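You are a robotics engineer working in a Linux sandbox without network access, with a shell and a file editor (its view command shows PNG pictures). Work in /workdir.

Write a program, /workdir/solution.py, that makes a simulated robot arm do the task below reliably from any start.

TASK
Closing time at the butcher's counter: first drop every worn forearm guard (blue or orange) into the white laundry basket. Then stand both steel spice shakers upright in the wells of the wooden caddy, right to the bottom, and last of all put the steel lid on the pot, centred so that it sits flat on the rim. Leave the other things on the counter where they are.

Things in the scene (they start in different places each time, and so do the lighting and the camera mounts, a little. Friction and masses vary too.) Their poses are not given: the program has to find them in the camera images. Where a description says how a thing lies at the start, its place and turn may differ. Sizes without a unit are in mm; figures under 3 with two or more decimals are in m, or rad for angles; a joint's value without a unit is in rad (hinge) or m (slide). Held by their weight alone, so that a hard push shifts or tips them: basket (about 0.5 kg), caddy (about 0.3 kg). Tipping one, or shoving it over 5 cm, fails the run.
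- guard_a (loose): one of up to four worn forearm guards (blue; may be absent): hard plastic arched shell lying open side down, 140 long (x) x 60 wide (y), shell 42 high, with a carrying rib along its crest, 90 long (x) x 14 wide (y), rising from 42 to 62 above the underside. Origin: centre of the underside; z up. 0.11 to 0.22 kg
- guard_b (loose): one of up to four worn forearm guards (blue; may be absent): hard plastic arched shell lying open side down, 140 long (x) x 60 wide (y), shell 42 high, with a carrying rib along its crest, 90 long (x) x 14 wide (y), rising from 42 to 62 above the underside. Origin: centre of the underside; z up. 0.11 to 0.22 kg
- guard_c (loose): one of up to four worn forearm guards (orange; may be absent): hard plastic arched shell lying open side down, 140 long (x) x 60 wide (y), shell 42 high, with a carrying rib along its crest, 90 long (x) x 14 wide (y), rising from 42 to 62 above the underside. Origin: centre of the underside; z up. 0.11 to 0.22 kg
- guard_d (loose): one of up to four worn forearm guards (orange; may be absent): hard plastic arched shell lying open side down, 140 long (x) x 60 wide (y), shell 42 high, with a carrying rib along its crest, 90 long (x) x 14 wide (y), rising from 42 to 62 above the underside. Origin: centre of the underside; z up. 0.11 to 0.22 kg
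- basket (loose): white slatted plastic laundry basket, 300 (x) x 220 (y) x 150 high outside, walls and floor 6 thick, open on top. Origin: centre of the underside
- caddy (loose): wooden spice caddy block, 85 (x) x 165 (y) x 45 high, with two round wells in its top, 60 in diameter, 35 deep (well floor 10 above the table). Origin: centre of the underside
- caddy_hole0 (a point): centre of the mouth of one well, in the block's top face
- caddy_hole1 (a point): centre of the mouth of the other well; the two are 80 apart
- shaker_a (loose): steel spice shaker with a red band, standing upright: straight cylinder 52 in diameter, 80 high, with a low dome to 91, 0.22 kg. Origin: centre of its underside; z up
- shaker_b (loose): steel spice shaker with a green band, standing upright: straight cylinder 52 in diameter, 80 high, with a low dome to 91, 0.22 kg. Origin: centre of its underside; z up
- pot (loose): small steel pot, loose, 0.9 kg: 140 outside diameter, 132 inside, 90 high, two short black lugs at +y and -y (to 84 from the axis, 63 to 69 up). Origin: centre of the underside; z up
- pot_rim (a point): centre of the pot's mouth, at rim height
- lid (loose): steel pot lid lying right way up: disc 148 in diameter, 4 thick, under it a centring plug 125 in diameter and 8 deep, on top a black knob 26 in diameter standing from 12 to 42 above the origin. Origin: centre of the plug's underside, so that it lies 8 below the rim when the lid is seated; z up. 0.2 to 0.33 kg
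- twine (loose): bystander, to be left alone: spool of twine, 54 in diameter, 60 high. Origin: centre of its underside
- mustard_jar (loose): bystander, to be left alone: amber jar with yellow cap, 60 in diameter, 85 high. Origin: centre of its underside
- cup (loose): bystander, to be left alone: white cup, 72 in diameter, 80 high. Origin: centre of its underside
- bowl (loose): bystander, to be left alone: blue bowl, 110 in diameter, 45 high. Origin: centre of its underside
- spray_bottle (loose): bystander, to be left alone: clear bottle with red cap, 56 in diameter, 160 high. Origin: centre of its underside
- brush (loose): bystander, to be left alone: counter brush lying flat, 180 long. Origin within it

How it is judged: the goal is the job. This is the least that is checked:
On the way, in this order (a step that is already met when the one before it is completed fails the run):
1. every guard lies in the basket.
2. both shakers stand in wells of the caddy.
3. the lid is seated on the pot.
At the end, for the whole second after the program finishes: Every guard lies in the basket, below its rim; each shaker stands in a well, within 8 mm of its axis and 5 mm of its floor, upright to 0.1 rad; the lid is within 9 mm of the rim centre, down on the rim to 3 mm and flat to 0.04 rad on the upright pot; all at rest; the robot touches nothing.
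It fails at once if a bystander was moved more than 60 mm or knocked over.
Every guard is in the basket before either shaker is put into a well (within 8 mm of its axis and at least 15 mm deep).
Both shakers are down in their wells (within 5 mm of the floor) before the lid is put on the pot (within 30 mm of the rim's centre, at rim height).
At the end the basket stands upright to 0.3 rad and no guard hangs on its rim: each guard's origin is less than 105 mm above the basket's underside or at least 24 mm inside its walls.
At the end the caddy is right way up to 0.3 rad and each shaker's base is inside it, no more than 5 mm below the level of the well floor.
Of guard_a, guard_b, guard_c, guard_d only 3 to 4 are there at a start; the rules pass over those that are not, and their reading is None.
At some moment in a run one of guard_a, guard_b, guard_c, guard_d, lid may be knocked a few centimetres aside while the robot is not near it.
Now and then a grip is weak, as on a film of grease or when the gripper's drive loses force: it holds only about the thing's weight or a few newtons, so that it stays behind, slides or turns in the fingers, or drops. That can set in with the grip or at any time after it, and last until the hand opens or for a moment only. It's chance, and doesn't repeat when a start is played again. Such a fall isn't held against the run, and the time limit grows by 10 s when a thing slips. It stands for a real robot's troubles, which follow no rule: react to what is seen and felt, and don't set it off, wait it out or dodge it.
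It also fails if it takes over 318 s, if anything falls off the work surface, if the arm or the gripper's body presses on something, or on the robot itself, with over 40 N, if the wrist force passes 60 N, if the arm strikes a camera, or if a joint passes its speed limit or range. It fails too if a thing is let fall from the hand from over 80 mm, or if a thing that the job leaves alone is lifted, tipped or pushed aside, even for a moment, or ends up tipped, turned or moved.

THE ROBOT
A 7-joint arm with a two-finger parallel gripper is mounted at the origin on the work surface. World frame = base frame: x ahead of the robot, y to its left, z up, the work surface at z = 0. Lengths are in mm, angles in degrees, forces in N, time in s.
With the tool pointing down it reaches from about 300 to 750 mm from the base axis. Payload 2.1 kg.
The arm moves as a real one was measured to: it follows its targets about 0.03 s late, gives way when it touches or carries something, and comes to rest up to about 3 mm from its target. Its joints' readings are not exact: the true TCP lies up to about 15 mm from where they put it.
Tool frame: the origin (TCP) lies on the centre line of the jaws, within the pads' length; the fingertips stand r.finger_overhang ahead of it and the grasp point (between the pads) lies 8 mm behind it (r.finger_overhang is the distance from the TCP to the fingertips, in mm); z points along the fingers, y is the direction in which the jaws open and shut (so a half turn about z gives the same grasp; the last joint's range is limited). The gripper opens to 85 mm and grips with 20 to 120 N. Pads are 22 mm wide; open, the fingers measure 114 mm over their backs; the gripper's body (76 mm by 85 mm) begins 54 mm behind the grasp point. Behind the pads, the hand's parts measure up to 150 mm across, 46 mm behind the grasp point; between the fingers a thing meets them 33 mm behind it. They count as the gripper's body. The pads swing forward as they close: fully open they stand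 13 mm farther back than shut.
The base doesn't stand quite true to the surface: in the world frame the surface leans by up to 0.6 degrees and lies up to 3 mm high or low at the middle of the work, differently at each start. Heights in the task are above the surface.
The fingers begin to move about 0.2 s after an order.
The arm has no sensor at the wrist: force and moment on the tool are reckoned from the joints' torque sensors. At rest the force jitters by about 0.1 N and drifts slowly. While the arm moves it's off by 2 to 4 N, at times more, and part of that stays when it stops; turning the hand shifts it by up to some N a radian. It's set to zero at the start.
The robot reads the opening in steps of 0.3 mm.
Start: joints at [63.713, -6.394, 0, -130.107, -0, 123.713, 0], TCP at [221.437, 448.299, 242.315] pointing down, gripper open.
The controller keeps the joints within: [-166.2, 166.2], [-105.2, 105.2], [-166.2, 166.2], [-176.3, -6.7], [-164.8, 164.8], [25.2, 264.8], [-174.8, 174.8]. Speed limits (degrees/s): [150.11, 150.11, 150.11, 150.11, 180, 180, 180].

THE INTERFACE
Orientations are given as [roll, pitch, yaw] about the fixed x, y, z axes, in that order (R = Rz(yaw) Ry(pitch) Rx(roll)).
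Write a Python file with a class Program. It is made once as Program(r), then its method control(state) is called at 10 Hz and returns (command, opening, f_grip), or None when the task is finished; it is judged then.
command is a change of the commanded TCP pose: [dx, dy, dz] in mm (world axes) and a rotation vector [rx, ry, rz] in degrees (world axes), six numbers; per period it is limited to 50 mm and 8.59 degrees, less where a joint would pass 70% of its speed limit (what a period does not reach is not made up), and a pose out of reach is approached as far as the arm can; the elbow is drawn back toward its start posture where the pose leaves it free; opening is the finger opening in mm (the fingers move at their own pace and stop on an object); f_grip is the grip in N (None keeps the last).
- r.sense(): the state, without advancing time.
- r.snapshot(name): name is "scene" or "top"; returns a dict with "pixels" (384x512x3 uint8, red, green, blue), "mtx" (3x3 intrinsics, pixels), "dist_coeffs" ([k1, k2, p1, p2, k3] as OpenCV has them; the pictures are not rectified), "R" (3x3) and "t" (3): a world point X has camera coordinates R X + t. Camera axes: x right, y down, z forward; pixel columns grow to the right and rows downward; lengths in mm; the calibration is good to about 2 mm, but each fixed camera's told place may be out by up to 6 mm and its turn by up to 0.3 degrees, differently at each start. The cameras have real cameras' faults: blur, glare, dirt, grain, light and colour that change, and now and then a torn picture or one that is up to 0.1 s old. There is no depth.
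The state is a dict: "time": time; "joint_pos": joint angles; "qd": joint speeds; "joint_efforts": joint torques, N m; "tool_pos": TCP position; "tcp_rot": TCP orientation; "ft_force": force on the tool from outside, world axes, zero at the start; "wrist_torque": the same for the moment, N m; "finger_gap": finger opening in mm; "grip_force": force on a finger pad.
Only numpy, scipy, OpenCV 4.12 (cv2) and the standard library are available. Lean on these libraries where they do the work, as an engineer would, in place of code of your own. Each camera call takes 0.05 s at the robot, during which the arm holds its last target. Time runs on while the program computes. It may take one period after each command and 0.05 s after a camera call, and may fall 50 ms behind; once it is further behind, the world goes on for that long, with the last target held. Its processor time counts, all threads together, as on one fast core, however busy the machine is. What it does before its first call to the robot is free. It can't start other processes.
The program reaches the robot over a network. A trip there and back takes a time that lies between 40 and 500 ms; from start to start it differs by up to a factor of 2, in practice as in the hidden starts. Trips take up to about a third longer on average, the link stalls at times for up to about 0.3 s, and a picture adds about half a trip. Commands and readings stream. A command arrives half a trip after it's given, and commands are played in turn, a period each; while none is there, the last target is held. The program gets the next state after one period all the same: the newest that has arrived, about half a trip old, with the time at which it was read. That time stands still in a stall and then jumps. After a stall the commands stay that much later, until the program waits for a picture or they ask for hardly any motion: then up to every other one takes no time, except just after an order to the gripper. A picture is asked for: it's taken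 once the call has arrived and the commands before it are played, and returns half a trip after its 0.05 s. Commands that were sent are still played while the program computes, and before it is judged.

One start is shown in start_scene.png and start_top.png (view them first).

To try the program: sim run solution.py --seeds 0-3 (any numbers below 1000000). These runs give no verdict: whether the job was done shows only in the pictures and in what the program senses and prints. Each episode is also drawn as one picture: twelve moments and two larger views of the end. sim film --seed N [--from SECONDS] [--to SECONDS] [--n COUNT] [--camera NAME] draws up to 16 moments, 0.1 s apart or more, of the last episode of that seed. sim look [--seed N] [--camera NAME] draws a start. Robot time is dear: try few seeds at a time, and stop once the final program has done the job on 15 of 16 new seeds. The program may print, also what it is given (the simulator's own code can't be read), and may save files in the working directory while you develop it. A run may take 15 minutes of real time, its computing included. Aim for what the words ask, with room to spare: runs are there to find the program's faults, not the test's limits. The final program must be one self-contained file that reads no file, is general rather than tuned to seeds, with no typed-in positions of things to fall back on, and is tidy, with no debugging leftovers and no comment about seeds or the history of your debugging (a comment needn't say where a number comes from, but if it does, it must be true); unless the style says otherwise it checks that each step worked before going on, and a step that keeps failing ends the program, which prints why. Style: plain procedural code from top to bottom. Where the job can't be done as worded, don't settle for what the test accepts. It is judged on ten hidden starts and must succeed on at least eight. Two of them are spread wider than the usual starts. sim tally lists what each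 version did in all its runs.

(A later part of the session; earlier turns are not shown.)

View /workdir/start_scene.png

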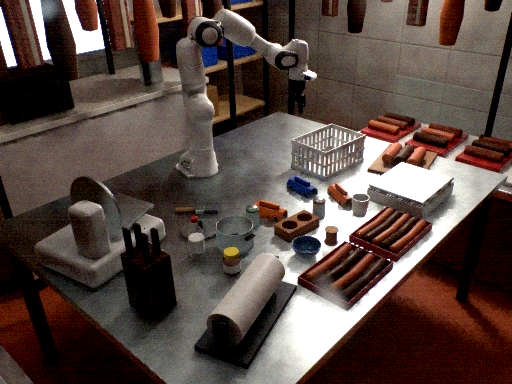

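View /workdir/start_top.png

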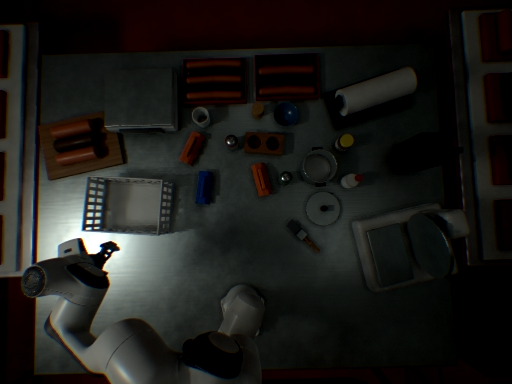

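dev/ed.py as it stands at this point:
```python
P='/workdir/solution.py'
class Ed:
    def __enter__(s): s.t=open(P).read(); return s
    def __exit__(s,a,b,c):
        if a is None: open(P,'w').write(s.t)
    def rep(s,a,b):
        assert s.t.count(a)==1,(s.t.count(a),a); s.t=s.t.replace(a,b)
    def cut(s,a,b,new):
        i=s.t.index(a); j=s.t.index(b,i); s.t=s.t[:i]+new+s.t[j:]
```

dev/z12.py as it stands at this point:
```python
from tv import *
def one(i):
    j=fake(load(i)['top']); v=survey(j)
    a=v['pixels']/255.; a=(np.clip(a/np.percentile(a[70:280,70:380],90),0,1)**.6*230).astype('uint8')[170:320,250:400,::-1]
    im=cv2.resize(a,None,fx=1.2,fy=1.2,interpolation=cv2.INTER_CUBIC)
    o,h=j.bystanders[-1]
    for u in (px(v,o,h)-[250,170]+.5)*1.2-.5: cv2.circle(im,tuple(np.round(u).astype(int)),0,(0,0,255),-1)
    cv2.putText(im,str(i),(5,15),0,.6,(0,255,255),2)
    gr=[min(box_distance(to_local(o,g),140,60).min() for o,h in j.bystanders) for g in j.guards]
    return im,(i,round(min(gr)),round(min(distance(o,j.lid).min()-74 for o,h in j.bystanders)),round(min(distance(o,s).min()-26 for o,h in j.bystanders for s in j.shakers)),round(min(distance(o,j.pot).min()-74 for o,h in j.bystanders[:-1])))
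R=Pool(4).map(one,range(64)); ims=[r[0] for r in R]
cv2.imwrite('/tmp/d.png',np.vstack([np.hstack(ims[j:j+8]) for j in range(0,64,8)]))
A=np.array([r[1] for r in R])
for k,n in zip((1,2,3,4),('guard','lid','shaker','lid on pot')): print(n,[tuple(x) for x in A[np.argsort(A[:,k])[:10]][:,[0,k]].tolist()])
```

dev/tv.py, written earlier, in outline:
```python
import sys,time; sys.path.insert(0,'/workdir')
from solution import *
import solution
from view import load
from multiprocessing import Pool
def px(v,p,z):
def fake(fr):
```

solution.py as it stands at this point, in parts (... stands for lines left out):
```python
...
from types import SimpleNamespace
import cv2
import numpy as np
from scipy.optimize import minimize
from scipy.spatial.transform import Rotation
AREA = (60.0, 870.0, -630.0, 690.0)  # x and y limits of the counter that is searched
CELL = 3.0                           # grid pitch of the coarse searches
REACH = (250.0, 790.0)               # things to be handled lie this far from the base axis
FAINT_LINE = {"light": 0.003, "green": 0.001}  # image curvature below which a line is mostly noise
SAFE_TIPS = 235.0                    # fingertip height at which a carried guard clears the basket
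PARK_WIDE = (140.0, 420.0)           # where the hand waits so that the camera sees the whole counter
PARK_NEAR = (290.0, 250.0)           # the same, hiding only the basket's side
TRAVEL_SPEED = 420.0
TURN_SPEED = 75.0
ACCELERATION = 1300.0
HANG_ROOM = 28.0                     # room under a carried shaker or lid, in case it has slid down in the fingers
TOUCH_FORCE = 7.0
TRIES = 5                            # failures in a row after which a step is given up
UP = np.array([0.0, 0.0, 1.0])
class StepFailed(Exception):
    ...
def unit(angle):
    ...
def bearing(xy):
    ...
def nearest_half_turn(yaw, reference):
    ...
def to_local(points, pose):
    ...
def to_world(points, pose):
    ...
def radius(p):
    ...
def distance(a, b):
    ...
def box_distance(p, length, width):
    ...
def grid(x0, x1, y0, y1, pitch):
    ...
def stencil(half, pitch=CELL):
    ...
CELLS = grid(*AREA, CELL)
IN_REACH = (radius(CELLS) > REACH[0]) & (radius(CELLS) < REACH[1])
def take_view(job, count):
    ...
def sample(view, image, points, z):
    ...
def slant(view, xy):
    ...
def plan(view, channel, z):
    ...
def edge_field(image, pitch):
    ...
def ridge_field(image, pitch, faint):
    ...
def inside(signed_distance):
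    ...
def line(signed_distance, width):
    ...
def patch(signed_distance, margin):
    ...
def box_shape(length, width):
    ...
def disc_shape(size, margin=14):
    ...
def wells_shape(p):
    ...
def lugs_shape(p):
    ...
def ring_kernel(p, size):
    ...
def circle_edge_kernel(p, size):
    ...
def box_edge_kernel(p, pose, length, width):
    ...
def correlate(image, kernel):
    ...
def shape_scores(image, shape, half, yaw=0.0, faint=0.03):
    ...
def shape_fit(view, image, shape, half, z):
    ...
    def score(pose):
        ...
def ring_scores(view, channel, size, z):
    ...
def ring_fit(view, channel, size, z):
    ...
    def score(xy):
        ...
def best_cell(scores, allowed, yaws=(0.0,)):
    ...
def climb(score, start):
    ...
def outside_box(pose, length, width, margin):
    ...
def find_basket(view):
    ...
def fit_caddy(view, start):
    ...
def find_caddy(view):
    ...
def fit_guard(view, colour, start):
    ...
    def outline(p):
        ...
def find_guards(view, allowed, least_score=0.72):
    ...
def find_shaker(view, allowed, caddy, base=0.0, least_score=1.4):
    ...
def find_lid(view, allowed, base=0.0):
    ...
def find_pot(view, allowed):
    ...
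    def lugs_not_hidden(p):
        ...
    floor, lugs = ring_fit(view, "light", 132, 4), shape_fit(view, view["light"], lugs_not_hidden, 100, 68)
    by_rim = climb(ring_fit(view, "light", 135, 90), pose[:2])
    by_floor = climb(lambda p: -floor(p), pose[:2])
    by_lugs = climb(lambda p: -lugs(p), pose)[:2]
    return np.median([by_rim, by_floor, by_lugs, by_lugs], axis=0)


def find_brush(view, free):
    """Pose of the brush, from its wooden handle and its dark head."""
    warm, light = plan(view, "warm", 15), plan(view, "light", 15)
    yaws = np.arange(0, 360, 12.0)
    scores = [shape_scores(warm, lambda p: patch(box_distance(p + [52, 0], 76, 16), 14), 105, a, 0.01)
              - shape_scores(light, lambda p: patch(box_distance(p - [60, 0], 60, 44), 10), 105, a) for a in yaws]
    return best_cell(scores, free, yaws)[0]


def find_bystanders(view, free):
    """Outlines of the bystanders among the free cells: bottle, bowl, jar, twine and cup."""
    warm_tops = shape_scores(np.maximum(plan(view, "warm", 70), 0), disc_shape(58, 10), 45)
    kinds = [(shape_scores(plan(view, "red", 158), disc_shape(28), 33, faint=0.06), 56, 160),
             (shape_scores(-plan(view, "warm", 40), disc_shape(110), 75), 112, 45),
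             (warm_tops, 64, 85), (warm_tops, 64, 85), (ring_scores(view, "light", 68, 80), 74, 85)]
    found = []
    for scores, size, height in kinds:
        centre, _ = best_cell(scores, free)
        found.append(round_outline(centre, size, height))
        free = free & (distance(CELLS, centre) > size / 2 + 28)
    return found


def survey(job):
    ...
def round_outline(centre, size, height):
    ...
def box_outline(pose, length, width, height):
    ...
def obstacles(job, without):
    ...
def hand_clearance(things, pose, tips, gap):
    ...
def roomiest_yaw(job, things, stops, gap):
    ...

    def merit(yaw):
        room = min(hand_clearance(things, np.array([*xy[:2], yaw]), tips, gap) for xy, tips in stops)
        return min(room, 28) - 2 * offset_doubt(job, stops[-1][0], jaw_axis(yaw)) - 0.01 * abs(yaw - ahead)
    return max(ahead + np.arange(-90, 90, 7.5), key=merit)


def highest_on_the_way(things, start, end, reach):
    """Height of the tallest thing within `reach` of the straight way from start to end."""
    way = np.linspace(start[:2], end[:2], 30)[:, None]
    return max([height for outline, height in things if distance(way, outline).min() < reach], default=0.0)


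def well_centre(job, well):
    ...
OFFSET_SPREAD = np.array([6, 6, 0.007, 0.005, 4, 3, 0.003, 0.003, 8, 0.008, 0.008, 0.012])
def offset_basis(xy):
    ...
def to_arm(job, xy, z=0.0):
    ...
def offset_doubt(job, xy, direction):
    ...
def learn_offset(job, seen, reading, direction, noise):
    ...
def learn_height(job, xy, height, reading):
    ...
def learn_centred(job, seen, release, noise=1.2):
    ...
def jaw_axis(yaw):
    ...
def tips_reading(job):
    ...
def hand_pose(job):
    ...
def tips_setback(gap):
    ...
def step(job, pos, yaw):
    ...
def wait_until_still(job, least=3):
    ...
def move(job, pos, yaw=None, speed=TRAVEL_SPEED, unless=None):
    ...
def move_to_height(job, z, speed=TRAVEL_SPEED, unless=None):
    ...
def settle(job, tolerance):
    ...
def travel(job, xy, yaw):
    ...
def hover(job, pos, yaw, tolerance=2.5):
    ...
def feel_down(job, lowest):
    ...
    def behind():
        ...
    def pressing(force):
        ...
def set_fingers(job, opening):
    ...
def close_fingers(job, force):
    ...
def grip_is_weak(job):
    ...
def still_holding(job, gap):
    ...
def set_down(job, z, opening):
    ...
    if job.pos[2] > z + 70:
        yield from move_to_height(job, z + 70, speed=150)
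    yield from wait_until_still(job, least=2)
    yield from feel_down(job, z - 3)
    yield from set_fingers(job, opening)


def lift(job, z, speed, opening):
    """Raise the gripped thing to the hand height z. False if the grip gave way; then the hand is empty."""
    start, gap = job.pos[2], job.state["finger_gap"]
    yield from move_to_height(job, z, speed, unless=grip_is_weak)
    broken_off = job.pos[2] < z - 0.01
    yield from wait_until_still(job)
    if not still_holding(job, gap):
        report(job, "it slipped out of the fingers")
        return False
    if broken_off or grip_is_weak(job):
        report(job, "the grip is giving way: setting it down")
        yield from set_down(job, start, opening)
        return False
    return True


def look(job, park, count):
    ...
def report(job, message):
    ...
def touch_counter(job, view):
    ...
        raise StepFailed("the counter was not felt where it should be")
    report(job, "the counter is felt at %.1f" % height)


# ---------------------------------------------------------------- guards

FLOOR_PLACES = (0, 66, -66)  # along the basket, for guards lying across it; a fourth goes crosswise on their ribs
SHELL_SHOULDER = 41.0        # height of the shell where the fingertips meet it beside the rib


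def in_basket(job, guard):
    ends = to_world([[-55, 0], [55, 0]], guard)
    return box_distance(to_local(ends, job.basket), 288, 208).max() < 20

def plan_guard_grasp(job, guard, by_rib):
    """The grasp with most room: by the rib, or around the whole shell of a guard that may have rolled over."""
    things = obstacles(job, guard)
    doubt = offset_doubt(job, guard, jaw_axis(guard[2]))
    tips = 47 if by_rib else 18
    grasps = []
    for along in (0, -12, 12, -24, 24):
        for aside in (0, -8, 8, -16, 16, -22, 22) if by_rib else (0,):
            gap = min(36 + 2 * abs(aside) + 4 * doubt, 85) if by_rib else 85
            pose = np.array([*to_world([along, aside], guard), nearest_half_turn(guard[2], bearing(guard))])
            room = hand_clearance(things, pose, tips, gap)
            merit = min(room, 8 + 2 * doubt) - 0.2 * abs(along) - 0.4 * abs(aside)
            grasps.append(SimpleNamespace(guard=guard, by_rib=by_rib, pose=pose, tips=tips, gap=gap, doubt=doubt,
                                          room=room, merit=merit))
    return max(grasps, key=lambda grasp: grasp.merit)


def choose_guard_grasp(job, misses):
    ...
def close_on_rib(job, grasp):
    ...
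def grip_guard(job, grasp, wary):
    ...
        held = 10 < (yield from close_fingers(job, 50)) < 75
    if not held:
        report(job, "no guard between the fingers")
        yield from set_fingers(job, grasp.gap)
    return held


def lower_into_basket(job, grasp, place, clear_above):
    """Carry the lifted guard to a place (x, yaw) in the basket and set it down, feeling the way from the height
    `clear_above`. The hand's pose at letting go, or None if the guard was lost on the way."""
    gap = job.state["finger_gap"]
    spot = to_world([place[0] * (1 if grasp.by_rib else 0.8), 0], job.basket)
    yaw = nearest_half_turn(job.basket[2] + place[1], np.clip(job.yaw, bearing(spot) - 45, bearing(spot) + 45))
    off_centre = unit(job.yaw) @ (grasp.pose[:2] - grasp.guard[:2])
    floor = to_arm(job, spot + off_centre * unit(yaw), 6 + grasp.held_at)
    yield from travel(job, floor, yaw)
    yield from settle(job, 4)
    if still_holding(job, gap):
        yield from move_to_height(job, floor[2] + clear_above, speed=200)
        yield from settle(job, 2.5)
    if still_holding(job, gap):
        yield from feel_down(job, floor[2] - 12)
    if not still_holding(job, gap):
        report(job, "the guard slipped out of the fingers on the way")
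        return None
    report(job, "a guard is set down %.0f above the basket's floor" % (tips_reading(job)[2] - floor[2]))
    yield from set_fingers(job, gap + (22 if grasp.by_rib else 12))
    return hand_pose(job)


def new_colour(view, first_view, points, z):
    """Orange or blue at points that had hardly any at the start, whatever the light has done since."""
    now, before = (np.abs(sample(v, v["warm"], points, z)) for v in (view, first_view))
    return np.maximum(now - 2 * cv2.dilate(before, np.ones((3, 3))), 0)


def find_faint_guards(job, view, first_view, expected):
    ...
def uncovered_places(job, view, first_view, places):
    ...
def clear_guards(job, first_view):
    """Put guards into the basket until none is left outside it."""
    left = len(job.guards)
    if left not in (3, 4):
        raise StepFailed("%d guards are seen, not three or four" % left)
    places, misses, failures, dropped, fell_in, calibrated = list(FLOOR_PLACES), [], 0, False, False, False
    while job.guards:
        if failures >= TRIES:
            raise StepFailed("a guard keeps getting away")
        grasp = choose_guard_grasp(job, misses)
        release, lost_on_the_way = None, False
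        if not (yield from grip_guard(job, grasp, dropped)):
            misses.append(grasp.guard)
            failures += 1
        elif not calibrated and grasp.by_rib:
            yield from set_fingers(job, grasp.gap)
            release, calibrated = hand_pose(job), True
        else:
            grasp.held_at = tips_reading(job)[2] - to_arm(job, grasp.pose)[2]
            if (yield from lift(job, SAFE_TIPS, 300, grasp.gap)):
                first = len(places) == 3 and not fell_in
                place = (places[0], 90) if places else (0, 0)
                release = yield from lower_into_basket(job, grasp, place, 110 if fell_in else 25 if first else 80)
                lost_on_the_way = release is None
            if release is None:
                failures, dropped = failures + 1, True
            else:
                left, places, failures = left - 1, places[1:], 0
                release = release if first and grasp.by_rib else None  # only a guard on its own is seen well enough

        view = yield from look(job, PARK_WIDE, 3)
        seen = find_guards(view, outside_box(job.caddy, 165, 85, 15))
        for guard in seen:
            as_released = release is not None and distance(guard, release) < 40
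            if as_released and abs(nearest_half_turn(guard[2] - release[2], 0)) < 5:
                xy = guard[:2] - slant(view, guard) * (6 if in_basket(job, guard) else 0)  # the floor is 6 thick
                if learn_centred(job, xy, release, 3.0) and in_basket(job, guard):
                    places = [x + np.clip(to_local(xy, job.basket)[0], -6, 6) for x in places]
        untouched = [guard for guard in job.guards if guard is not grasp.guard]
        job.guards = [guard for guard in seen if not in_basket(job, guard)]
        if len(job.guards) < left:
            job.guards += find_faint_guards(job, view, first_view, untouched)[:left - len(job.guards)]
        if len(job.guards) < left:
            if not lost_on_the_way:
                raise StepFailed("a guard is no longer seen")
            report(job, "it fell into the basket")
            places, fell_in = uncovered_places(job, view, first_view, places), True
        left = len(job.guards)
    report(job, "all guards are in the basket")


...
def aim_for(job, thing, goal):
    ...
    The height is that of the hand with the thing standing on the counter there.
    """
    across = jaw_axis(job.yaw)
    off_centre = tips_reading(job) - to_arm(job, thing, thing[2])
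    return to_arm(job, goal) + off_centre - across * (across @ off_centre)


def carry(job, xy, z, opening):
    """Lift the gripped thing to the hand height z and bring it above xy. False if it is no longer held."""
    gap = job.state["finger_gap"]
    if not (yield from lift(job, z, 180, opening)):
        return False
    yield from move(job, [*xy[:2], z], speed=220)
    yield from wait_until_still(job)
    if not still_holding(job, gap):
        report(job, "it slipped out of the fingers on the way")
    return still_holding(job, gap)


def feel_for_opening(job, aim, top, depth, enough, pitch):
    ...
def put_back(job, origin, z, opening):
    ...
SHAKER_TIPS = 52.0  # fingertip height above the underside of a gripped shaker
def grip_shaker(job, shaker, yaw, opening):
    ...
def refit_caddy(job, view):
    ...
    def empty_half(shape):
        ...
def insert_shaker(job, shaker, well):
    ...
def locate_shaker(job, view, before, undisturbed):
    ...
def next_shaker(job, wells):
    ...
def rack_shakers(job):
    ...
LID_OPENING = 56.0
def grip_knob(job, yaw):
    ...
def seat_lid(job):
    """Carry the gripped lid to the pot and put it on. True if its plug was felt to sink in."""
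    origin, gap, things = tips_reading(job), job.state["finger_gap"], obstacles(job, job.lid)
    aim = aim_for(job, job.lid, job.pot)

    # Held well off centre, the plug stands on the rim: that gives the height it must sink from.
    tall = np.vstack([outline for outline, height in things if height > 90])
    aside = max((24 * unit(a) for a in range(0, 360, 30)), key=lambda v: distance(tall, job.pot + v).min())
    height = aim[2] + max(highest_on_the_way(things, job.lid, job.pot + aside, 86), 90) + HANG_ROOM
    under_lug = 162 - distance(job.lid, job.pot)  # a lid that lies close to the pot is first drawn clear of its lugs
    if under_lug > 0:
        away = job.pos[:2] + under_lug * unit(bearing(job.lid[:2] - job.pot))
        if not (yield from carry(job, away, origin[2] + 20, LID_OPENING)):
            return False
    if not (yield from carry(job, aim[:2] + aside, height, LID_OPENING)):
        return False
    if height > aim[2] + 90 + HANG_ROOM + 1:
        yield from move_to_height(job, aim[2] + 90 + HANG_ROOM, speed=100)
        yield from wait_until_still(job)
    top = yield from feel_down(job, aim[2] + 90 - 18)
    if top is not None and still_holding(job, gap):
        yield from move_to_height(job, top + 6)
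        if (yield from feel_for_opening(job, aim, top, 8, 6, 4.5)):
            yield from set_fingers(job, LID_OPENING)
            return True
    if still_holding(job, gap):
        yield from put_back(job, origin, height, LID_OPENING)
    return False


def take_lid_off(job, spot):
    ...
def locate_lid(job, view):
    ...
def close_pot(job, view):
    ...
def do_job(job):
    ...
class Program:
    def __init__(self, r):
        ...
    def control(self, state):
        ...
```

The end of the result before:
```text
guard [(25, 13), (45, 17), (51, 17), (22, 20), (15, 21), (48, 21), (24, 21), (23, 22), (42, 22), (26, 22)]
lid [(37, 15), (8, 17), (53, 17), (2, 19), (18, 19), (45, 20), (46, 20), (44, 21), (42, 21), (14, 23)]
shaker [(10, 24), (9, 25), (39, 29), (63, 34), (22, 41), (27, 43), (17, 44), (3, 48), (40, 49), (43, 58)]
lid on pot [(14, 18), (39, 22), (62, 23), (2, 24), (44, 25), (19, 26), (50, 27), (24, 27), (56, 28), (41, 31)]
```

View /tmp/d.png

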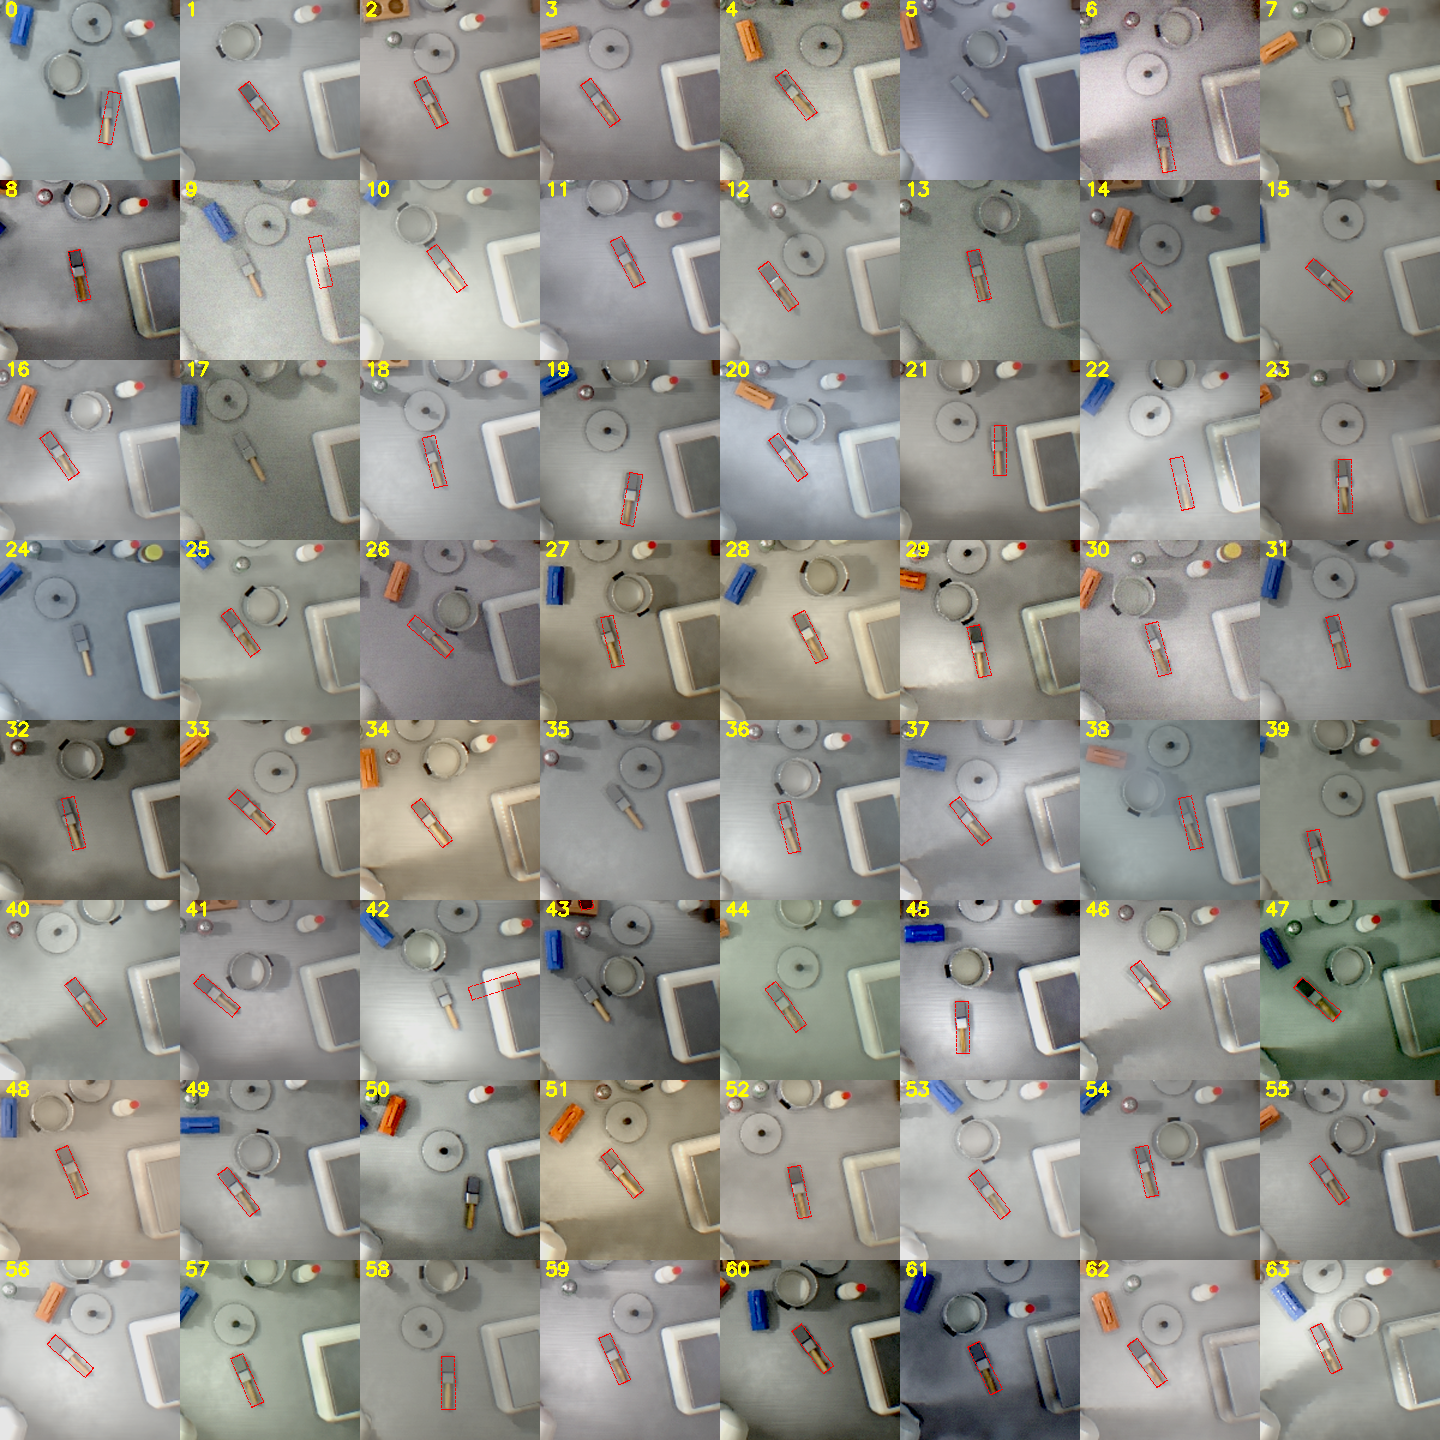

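```bash
cd /workdir/dev && python - <<'E'
from ed import Ed
with Ed() as e:
    e.cut("def find_brush","def find_bystanders",'''def find_brush(view, free):
    """Pose of the brush, from its wooden handle and its grey head."""
    warm, light = plan(view, "warm", 15), plan(view, "light", 15)
    yaws = np.arange(0, 360, 12.0)
    scores = [shape_scores(warm, lambda p: patch(box_distance(p + [52, 0], 76, 16), 18), 110, a, 0.01)
              - 0.3 * shape_scores(light, lambda p: patch(box_distance(p - [60, 0], 60, 44), 10), 105, a) for a in yaws]
    return best_cell(scores, free, yaws)[0]


''')
E
python z12.py
```

View /tmp/d.png

```text
guard [(25, 13), (45, 17), (51, 17), (22, 20), (15, 21), (48, 21), (24, 21), (23, 22), (42, 22), (26, 22)]
lid [(37, 15), (8, 17), (53, 17), (2, 19), (18, 19), (45, 20), (46, 20), (42, 21), (44, 24), (14, 25)]
shaker [(10, 24), (9, 25), (39, 29), (63, 34), (22, 41), (27, 43), (3, 48), (40, 49), (42, 60), (8, 72)]
lid on pot [(14, 18), (39, 22), (62, 23), (2, 24), (44, 25), (19, 26), (50, 27), (24, 27), (56, 28), (41, 31)]
```

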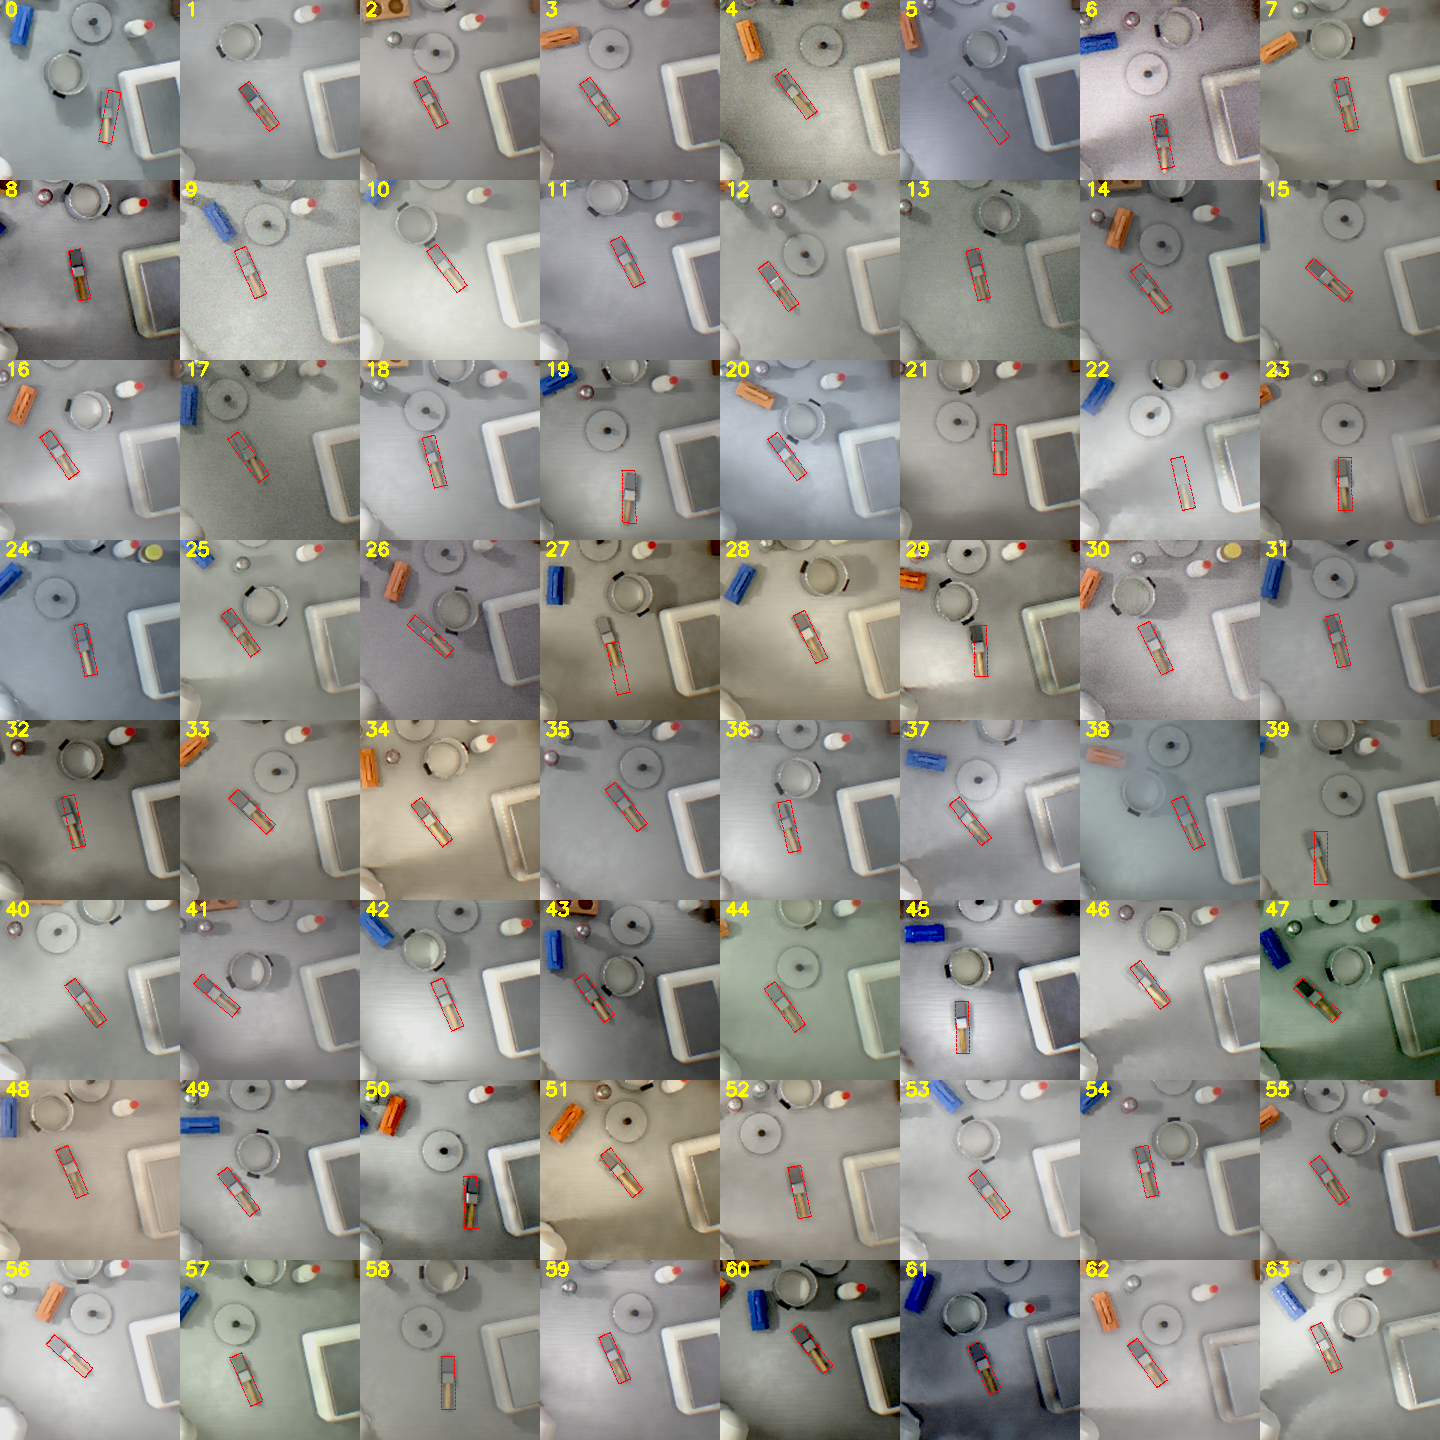

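```bash
cd /workdir/dev && python - <<'E'
from ed import Ed
with Ed() as e:
    e.rep('''def highest_on_the_way(''','''def guard_distance(p):
    return box_distance(p, 140, 60)


def lid_distance(p):
    return radius(p) - 74


def crowding(job, pose, distance_to_thing):
    """A function of a sideways shift: the room that the thing at `pose` then lacks, bystanders counting most."""
    lugs = round_outline(job.pot, 168, 69)

    def lack(things, shift, wanted):
        return sum(max(wanted - distance_to_thing(to_local(outline - shift, pose)).min(), 0) for outline, _ in things)
    others = obstacles(job, pose) + [lugs]
    return lambda shift: lack(others, shift, 4) + 2 * lack(job.bystanders, shift, 12)


def way_out(lack_of_room):
    """The shift that draws a thing clear of its neighbours, which may overhang it, before it is lifted."""
    shifts = [size * unit(angle) for size in (0, 6, 12, 18, 24) for angle in range(0, 360, 20)]
    return min(shifts, key=lambda shift: lack_of_room(shift) + 0.3 * radius(shift))


def highest_on_the_way(''')
    e.rep('''def lift(job, z, speed, opening):
    """Raise the gripped thing to the hand height z. False if the grip gave way; then the hand is empty."""
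    start, gap = job.pos[2], job.state["finger_gap"]
''','''def lift(job, z, speed, opening, shift):
    """Draw the gripped thing aside by `shift` and raise it to the hand height z. False if the grip gave way;
    then the hand is empty."""
    start, gap = job.pos[2], job.state["finger_gap"]
    if np.any(shift):
        report(job, "it lies close to something: drawing it %.0f clear" % radius(shift))
        yield from move(job, job.pos + [*shift, 4], speed=40, unless=grip_is_weak)
        yield from wait_until_still(job, least=2)
''')
    e.rep('''def carry(job, xy, z, opening):''','''def carry(job, xy, z, opening, shift=(0, 0)):''')
    e.rep("yield from lift(job, z, 180, opening)","yield from lift(job, z, 180, opening, shift)")
    e.cut("    under_lug = 162","    if height > aim[2] + 90",'''    shift = way_out(crowding(job, job.lid, lid_distance))
    if not (yield from carry(job, aim[:2] + aside, height, LID_OPENING, shift)):
        return False
''')
    # guards
    e.rep('''SHELL_SHOULDER = 41.0 ''','''HIGHEST_REST = 76.0          # a guard set down up to this high above the basket's floor stays below the rim
SHELL_SHOULDER = 41.0 ''')
    e.rep('''    things = obstacles(job, guard)
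    doubt =''','''    things, lack_of_room = obstacles(job, guard), crowding(job, guard, guard_distance)
    doubt =''')
    e.cut("            merit = min(room, 8 + 2 * doubt)","    return max(grasps, key=lambda grasp: grasp.merit)",'''            drag = aside * unit(guard[2] + 90)  # the closing jaws bring the guard to their centre line
            merit = min(room, 8 + 2 * doubt) - 0.2 * abs(along) - 0.4 * abs(aside) - 0.5 * lack_of_room(drag)
            grasps.append(SimpleNamespace(guard=guard, by_rib=by_rib, pose=pose, tips=tips, gap=gap, drag=drag,
                                          room=room, merit=merit))
''')
    e.cut("def lower_into_basket","def new_colour",'''def lower_into_basket(job, grasp, places, clear_above):
    """Set the lifted guard down at the first of the places (x, yaw) in the basket where it lies below the rim,
    feeling the way from the height `clear_above`. Its height above the floor, or None if it was lost on the way."""
    gap = job.state["finger_gap"]
    off_centre = unit(job.yaw) @ (grasp.pose[:2] - grasp.guard[:2])
    for x, turn in places:
        spot = to_world([x * (1 if grasp.by_rib else 0.8), 0], job.basket)
        yaw = nearest_half_turn(job.basket[2] + turn, np.clip(job.yaw, bearing(spot) - 45, bearing(spot) + 45))
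        floor = to_arm(job, spot + off_centre * unit(yaw), 6 + grasp.held_at)
        yield from travel(job, floor, yaw)
        yield from settle(job, 4)
        if still_holding(job, gap):
            yield from move_to_height(job, floor[2] + clear_above, speed=200)
            yield from settle(job, 2.5)
        if still_holding(job, gap):
            yield from feel_down(job, floor[2] - 12)
        if not still_holding(job, gap):
            report(job, "the guard slipped out of the fingers on the way")
            return None
        rest = tips_reading(job)[2] - floor[2]
        if rest < HIGHEST_REST:
            report(job, "a guard is set down %.0f above the basket's floor" % rest)
            yield from set_fingers(job, gap + (22 if grasp.by_rib else 12))
            return rest
        report(job, "the pile is %.0f high here: trying another place" % rest)
        clear_above = max(clear_above, 135)
    raise StepFailed("there is no place in the basket where the guard would lie below the rim")


''')
    e.rep("places, misses, failures, dropped, fell_in, calibrated = list(FLOOR_PLACES), [], 0, False, False, False",
          "places, misses, failures, dropped, piled, calibrated = list(FLOOR_PLACES), [], 0, False, False, False")
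    e.cut("            if (yield from lift(job, SAFE_TIPS, 300, grasp.gap)):","        view = yield from look(job, PARK_WIDE, 3)",'''            lack_of_room = crowding(job, grasp.guard, guard_distance)
            first, rest = len(places) == 3 and not piled, None
            if (yield from lift(job, SAFE_TIPS, 300, grasp.gap, way_out(lambda s: lack_of_room(grasp.drag + s)))):
                choices = [(x, 90) for x in places] + [(0, 0)] + [(x, 90) for x in FLOOR_PLACES[::-1]]
                rest = yield from lower_into_basket(job, grasp, choices, 135 if piled else 25 if first else 80)
                lost_on_the_way = rest is None
            if rest is None:
                failures, dropped = failures + 1, True
            else:
                left, places, failures, piled = left - 1, places[1:], 0, piled or rest > 15
                release = hand_pose(job) if first and grasp.by_rib else None  # only a lone guard is seen well enough

''')
    e.rep("places, fell_in = uncovered","places, piled = uncovered")
E
cd ..; python -m pyflakes solution.py; awk 'length>120' solution.py; grep -n "grasp.doubt\|fell_in" solution.py
cat > dev/z13.py <<'E'
from tv import *
def one(i):
    j=fake(load(i)['top']); v=survey(j); j.offset_cov=np.diag(OFFSET_SPREAD**2)*.05
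    t=time.time(); g=choose_guard_grasp(j,[]); t1=time.time()-t
    out=[]
    for x in j.guards:
        g=plan_guard_grasp(j,x,True); l=crowding(j,x,guard_distance); t=time.time(); s=way_out(lambda s:l(g.drag+s)); t2=time.time()-t
        out.append('%d/%d'%(round(radius(g.drag)),round(radius(s))))
    return i,out,'lid',round(radius(way_out(crowding(j,j.lid,lid_distance)))),'%.2f %.2f'%(t1,t2)
for r in Pool(4).map(one,range(64)):
    if r[3] or any(o!='0/0' for o in r[1]): print(*r)
E
cd dev; python z13.py
```

```text
multiprocessing.pool.RemoteTraceback: 
"""
Traceback (most recent call last):
  File "/workdir/dev/z13.py", line 9, in one
    return i,out,'lid',round(radius(way_out(crowding(j,j.lid,lid_distance)))),'%.2f %.2f'%(t1,t2)
                                    ~~~~~~~^^^^^^^^^^^^^^^^^^^^^^^^^^^^^^^^
  File "/workdir/solution.py", line 493, in way_out
    return min(shifts, key=lambda shift: lack_of_room(shift) + 0.3 * radius(shift))
  File "/workdir/solution.py", line 493, in <lambda>
    return min(shifts, key=lambda shift: lack_of_room(shift) + 0.3 * radius(shift))
                                         ~~~~~~~~~~~~^^^^^^^
  File "/workdir/solution.py", line 487, in <lambda>
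    return lambda shift: lack(others, shift, 4) + 2 * lack(job.bystanders, shift, 12)
                         ~~~~^^^^^^^^^^^^^^^^^^
  File "/workdir/solution.py", line 485, in lack
    return sum(max(wanted - distance_to_thing(to_local(outline - shift, pose)).min(), 0) for outline, _ in things)
  File "/workdir/solution.py", line 485, in <genexpr>
    return sum(max(wanted - distance_to_thing(to_local(outline - shift, pose)).min(), 0) for outline, _ in things)
                                              ~~~~~~~~^^^^^^^^^^^^^^^^^^^^^^^
  File "/workdir/solution.py", line 54, in to_local
    return (np.asarray(points)[..., :2] - pose[:2]) @ np.array([unit(pose[2]), unit(pose[2] + 90)]).T
                                                                     ~~~~^^^
IndexError: index 2 is out of bounds for axis 0 with size 2
"""

The above exception was the direct cause of the following exception:

Traceback (most recent call last):
  File "/workdir/dev/z13.py", line 10, in <module>
    for r in Pool(4).map(one,range(64)):
             ~~~~~~~~~~~^^^^^^^^^^^^^^^
IndexError: index 2 is out of bounds for axis 0 with size 2
```

```bash
cd /workdir/dev && python - <<'E'
from ed import Ed
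with Ed() as e:
    e.cut("def guard_distance","def way_out",'''def crowding(job, centre, distance_to_thing):
    """A function of a sideways shift: the room that the thing at `centre` then lacks, bystanders counting most."""
    def nearby(things):
        return [outline for outline, _ in things if distance_to_thing(outline).min() < 60]

    def lack(outlines, shift, wanted):
        return sum(max(wanted - distance_to_thing(outline - shift).min(), 0) for outline in outlines)
    lugs = round_outline(job.pot, 168, 69)
    everything, bystanders = nearby(obstacles(job, centre) + [lugs]), nearby(job.bystanders)
    return lambda shift: lack(everything, shift, 4) + 2 * lack(bystanders, shift, 12)


def guard_crowding(job, guard):
    return crowding(job, guard, lambda p: box_distance(to_local(p, guard), 140, 60))


''')
    e.rep("crowding(job, guard, guard_distance)","guard_crowding(job, guard)")
    e.rep("crowding(job, grasp.guard, guard_distance)","guard_crowding(job, grasp.guard)")
    e.rep("crowding(job, job.lid, lid_distance)","crowding(job, job.lid, lambda p: distance(p, job.lid) - 74)")
E
sed -i 's/crowding(j,x,guard_distance)/guard_crowding(j,x)/; s/lid_distance/lambda p:distance(p,j.lid)-74/' z13.py; python z13.py; cd ..; python -m pyflakes solution.py; awk 'length>120' solution.py; sed -n '/^def clear_guards/,/^# ------/p' solution.py; cat dev/drop.py
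```

```text
13 ['0/0', '8/0', '0/0'] lid 0 0.02 0.00
28 ['0/0', '0/0', '16/0', '0/0'] lid 0 0.03 0.00
32 ['0/0', '0/0', '8/0'] lid 0 0.02 0.00
33 ['0/0', '8/0', '0/0', '0/0'] lid 0 0.03 0.00
38 ['0/0', '0/0', '8/0'] lid 0 0.03 0.00
51 ['0/0', '0/0', '16/0', '0/0'] lid 0 0.03 0.00
53 ['0/0', '0/0', '0/0', '0/6'] lid 0 0.03 0.00
63 ['0/0', '0/0', '0/0', '0/6'] lid 0 0.03 0.00
def clear_guards(job, first_view):
    """Put guards into the basket until none is left outside it."""
    left = len(job.guards)
    if left not in (3, 4):
        raise StepFailed("%d guards are seen, not three or four" % left)
    places, misses, failures, dropped, piled, calibrated = list(FLOOR_PLACES), [], 0, False, False, False
    while job.guards:
        if failures >= TRIES:
            raise StepFailed("a guard keeps getting away")
        grasp = choose_guard_grasp(job, misses)
        release, lost_on_the_way = None, False
        if not (yield from grip_guard(job, grasp, dropped)):
            misses.append(grasp.guard)
            failures += 1
        elif not calibrated and grasp.by_rib:
            yield from set_fingers(job, grasp.gap)
            release, calibrated = hand_pose(job), True
        else:
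            grasp.held_at = tips_reading(job)[2] - to_arm(job, grasp.pose)[2]
            lack_of_room = guard_crowding(job, grasp.guard)
            first, rest = len(places) == 3 and not piled, None
            if (yield from lift(job, SAFE_TIPS, 300, grasp.gap, way_out(lambda s: lack_of_room(grasp.drag + s)))):
                choices = [(x, 90) for x in places] + [(0, 0)] + [(x, 90) for x in FLOOR_PLACES[::-1]]
                rest = yield from lower_into_basket(job, grasp, choices, 135 if piled else 25 if first else 80)
                lost_on_the_way = rest is None
            if rest is None:
                failures, dropped = failures + 1, True
            else:
                left, places, failures, piled = left - 1, places[1:], 0, piled or rest > 15
                release = hand_pose(job) if first and grasp.by_rib else None  # only a lone guard is seen well enough

        view = yield from look(job, PARK_WIDE, 3)
        seen = find_guards(view, outside_box(job.caddy, 165, 85, 15))
        for guard in seen:
            as_released = release is not None and distance(guard, release) < 40
            if as_released and abs(nearest_half_turn(guard[2] - release[2], 0)) < 5:
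                xy = guard[:2] - slant(view, guard) * (6 if in_basket(job, guard) else 0)  # the floor is 6 thick
                if learn_centred(job, xy, release, 3.0) and in_basket(job, guard):
                    places = [x + np.clip(to_local(xy, job.basket)[0], -6, 6) for x in places]
        untouched = [guard for guard in job.guards if guard is not grasp.guard]
        job.guards = [guard for guard in seen if not in_basket(job, guard)]
        if len(job.guards) < left:
            job.guards += find_faint_guards(job, view, first_view, untouched)[:left - len(job.guards)]
        if len(job.guards) < left:
            if not lost_on_the_way:
                raise StepFailed("a guard is no longer seen")
            report(job, "it fell into the basket")
            places, piled = uncovered_places(job, view, first_view, places), True
        left = len(job.guards)
    report(job, "all guards are in the basket")


# ---------------------------------------------------------------- fitting round things into round openings
import random
def rack_shakers(job):
    return (yield from look(job,PARK_NEAR,4))
_P2=Program
class Program(_P2):
    cnt=None; left=0; m=0; was=False
    def control(s,st):
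        c=_P2.control(s,st)
        g=s.steps; names=[]
        while g is not None and hasattr(g,'gi_code'): names.append(g.gi_code.co_name); g=g.gi_yieldfrom
        R=random.SystemRandom()
        if s.cnt is None: s.cnt={'seat_lid':R.randint(8,34),'g':0}; s.which=R.sample([1,2,3],2)
        now='clear_guards' in names and ('lift' in names or 'lower_into_basket' in names)
        if now and not s.was:
            s.m+=1; s.cnt['g']=R.randint(6,34) if s.m in s.which else -1
        s.was=now
        if now: names.append('g')
        for k in s.cnt:
            if k in names:
                s.cnt[k]-=1
                if s.cnt[k]==0: s.left=5; s.g=st['finger_gap']+4; print('DROP',k,round(st['time'],1),s.job.pos.round())
        if s.left and c is not None: s.left-=1; c=(c[0],s.g,c[2])
        return c
```

```bash
cd /workdir/dev && python - <<'E'
from ed import Ed
with Ed() as e:
    e.rep("yield from put_back(job, origin, height, LID_OPENING)","yield from put_back(job, origin + [*shift, 0], height, LID_OPENING)")
E
cd ..; cat > dev/pile.py <<'E'
_lb=lower_into_basket; _n=[0]
def lower_into_basket(job,grasp,places,clear):
    _n[0]+=1
    if _n[0]==3: places=[(28,0)]+places
    return (yield from _lb(job,grasp,places,clear))
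def rack_shakers(job):
    return (yield from look(job,PARK_WIDE,4))
def close_pot(job,view):
    yield from ()
E
(sim run solution.py --seeds 305,308 --film || sim run solution.py --seeds 305 --film) 2>&1 | tail -50; cat solution.py dev/pile.py > dev/dbg.py; sim run dev/dbg.py --seeds 306 --film; sim tally | tail -3
```

```text
seed 305: ran (172.66 s, 8.16 s of it while the program computed)
  peaks (forces smoothed over 0.04 s; joint_speed as a share of its limit): {'wrist_N': 23.25, 'joint_speed': 0.6}
  printed:
     11.8 s  the counter is felt at 2.4
     38.8 s  a guard is set down 2 above the basket's floor
     50.1 s  it lies close to something: drawing it 18 clear
     60.2 s  a guard is set down 3 above the basket's floor
     79.8 s  a guard is set down 1 above the basket's floor
     98.0 s  a guard is set down 66 above the basket's floor
    100.5 s  all guards are in the basket
    126.8 s  it sinks 35.7 of 35 at try 1
    130.5 s  a shaker stands in its well
    145.0 s  it sinks 35.9 of 35 at try 1
    148.5 s  a shaker stands in its well
    165.6 s  it sinks 7.8 of 8 at try 1
    170.5 s  the lid is seated, seen 2.8 from where the pot's centre was
    170.5 s  done
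seed 308: ran (191.69 s, 8.02 s of it while the program computed)
  peaks (forces smoothed over 0.04 s; joint_speed as a share of its limit): {'wrist_N': 19.52, 'joint_speed': 0.55}
  printed:
     11.1 s  the counter is felt at 5.7
     33.1 s  a guard is set down -3 above the basket's floor
     54.7 s  a guard is set down -1 above the basket's floor
     73.2 s  a guard is set down 55 above the basket's floor
     94.7 s  a guard is set down 69 above the basket's floor
     97.1 s  all guards are in the basket
    122.9 s  it sinks 33.3 of 35 at try 1
    127.3 s  a shaker stands in its well
    153.0 s  it sinks 32.3 of 35 at try 1
    157.2 s  a shaker stands in its well
    185.4 s  it sinks 7.6 of 8 at try 6
    189.2 s  the lid is seated, seen 1.5 from where the pot's centre was
    189.2 s  done
seed 305 drawn, picture: /workdir/pics/film_103_305.png
seed 308 drawn, picture: /workdir/pics/film_103_308.png
2 run
seed 306: ran (136.58 s, 7.04 s of it while the program computed)
  peaks (forces smoothed over 0.04 s; joint_speed as a share of its limit): {'wrist_N': 21.56, 'joint_speed': 0.43}
  printed:
     11.9 s  the counter is felt at 9.1
     41.2 s  a guard is set down 1 above the basket's floor
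     53.8 s  it slipped out of the fingers
     75.9 s  a guard is set down 2 above the basket's floor
     95.1 s  a guard is set down 64 above the basket's floor
    116.4 s  the pile is 93 high here: trying another place
    130.6 s  a guard is set down 2 above the basket's floor
    133.1 s  all guards are in the basket
    134.4 s  done
seed 306 drawn, picture: /workdir/pics/film_104_306.png
1 run
version 12, solution.py: 10 runs, on seeds 300-309; peak wrist force 31 N, highest fall 13 mm, largest shift of a thing to be left alone 9 mm
version 13, solution.py as it stands: 2 runs, on seeds 305,308; peak wrist force 23 N, highest fall 12 mm, largest shift of a thing to be left alone 1 mm
version 14, dev/dbg.py: 1 runs, on seeds 306; peak wrist force 22 N, highest fall 0 mm, largest shift of a thing to be left alone 0 mm
```

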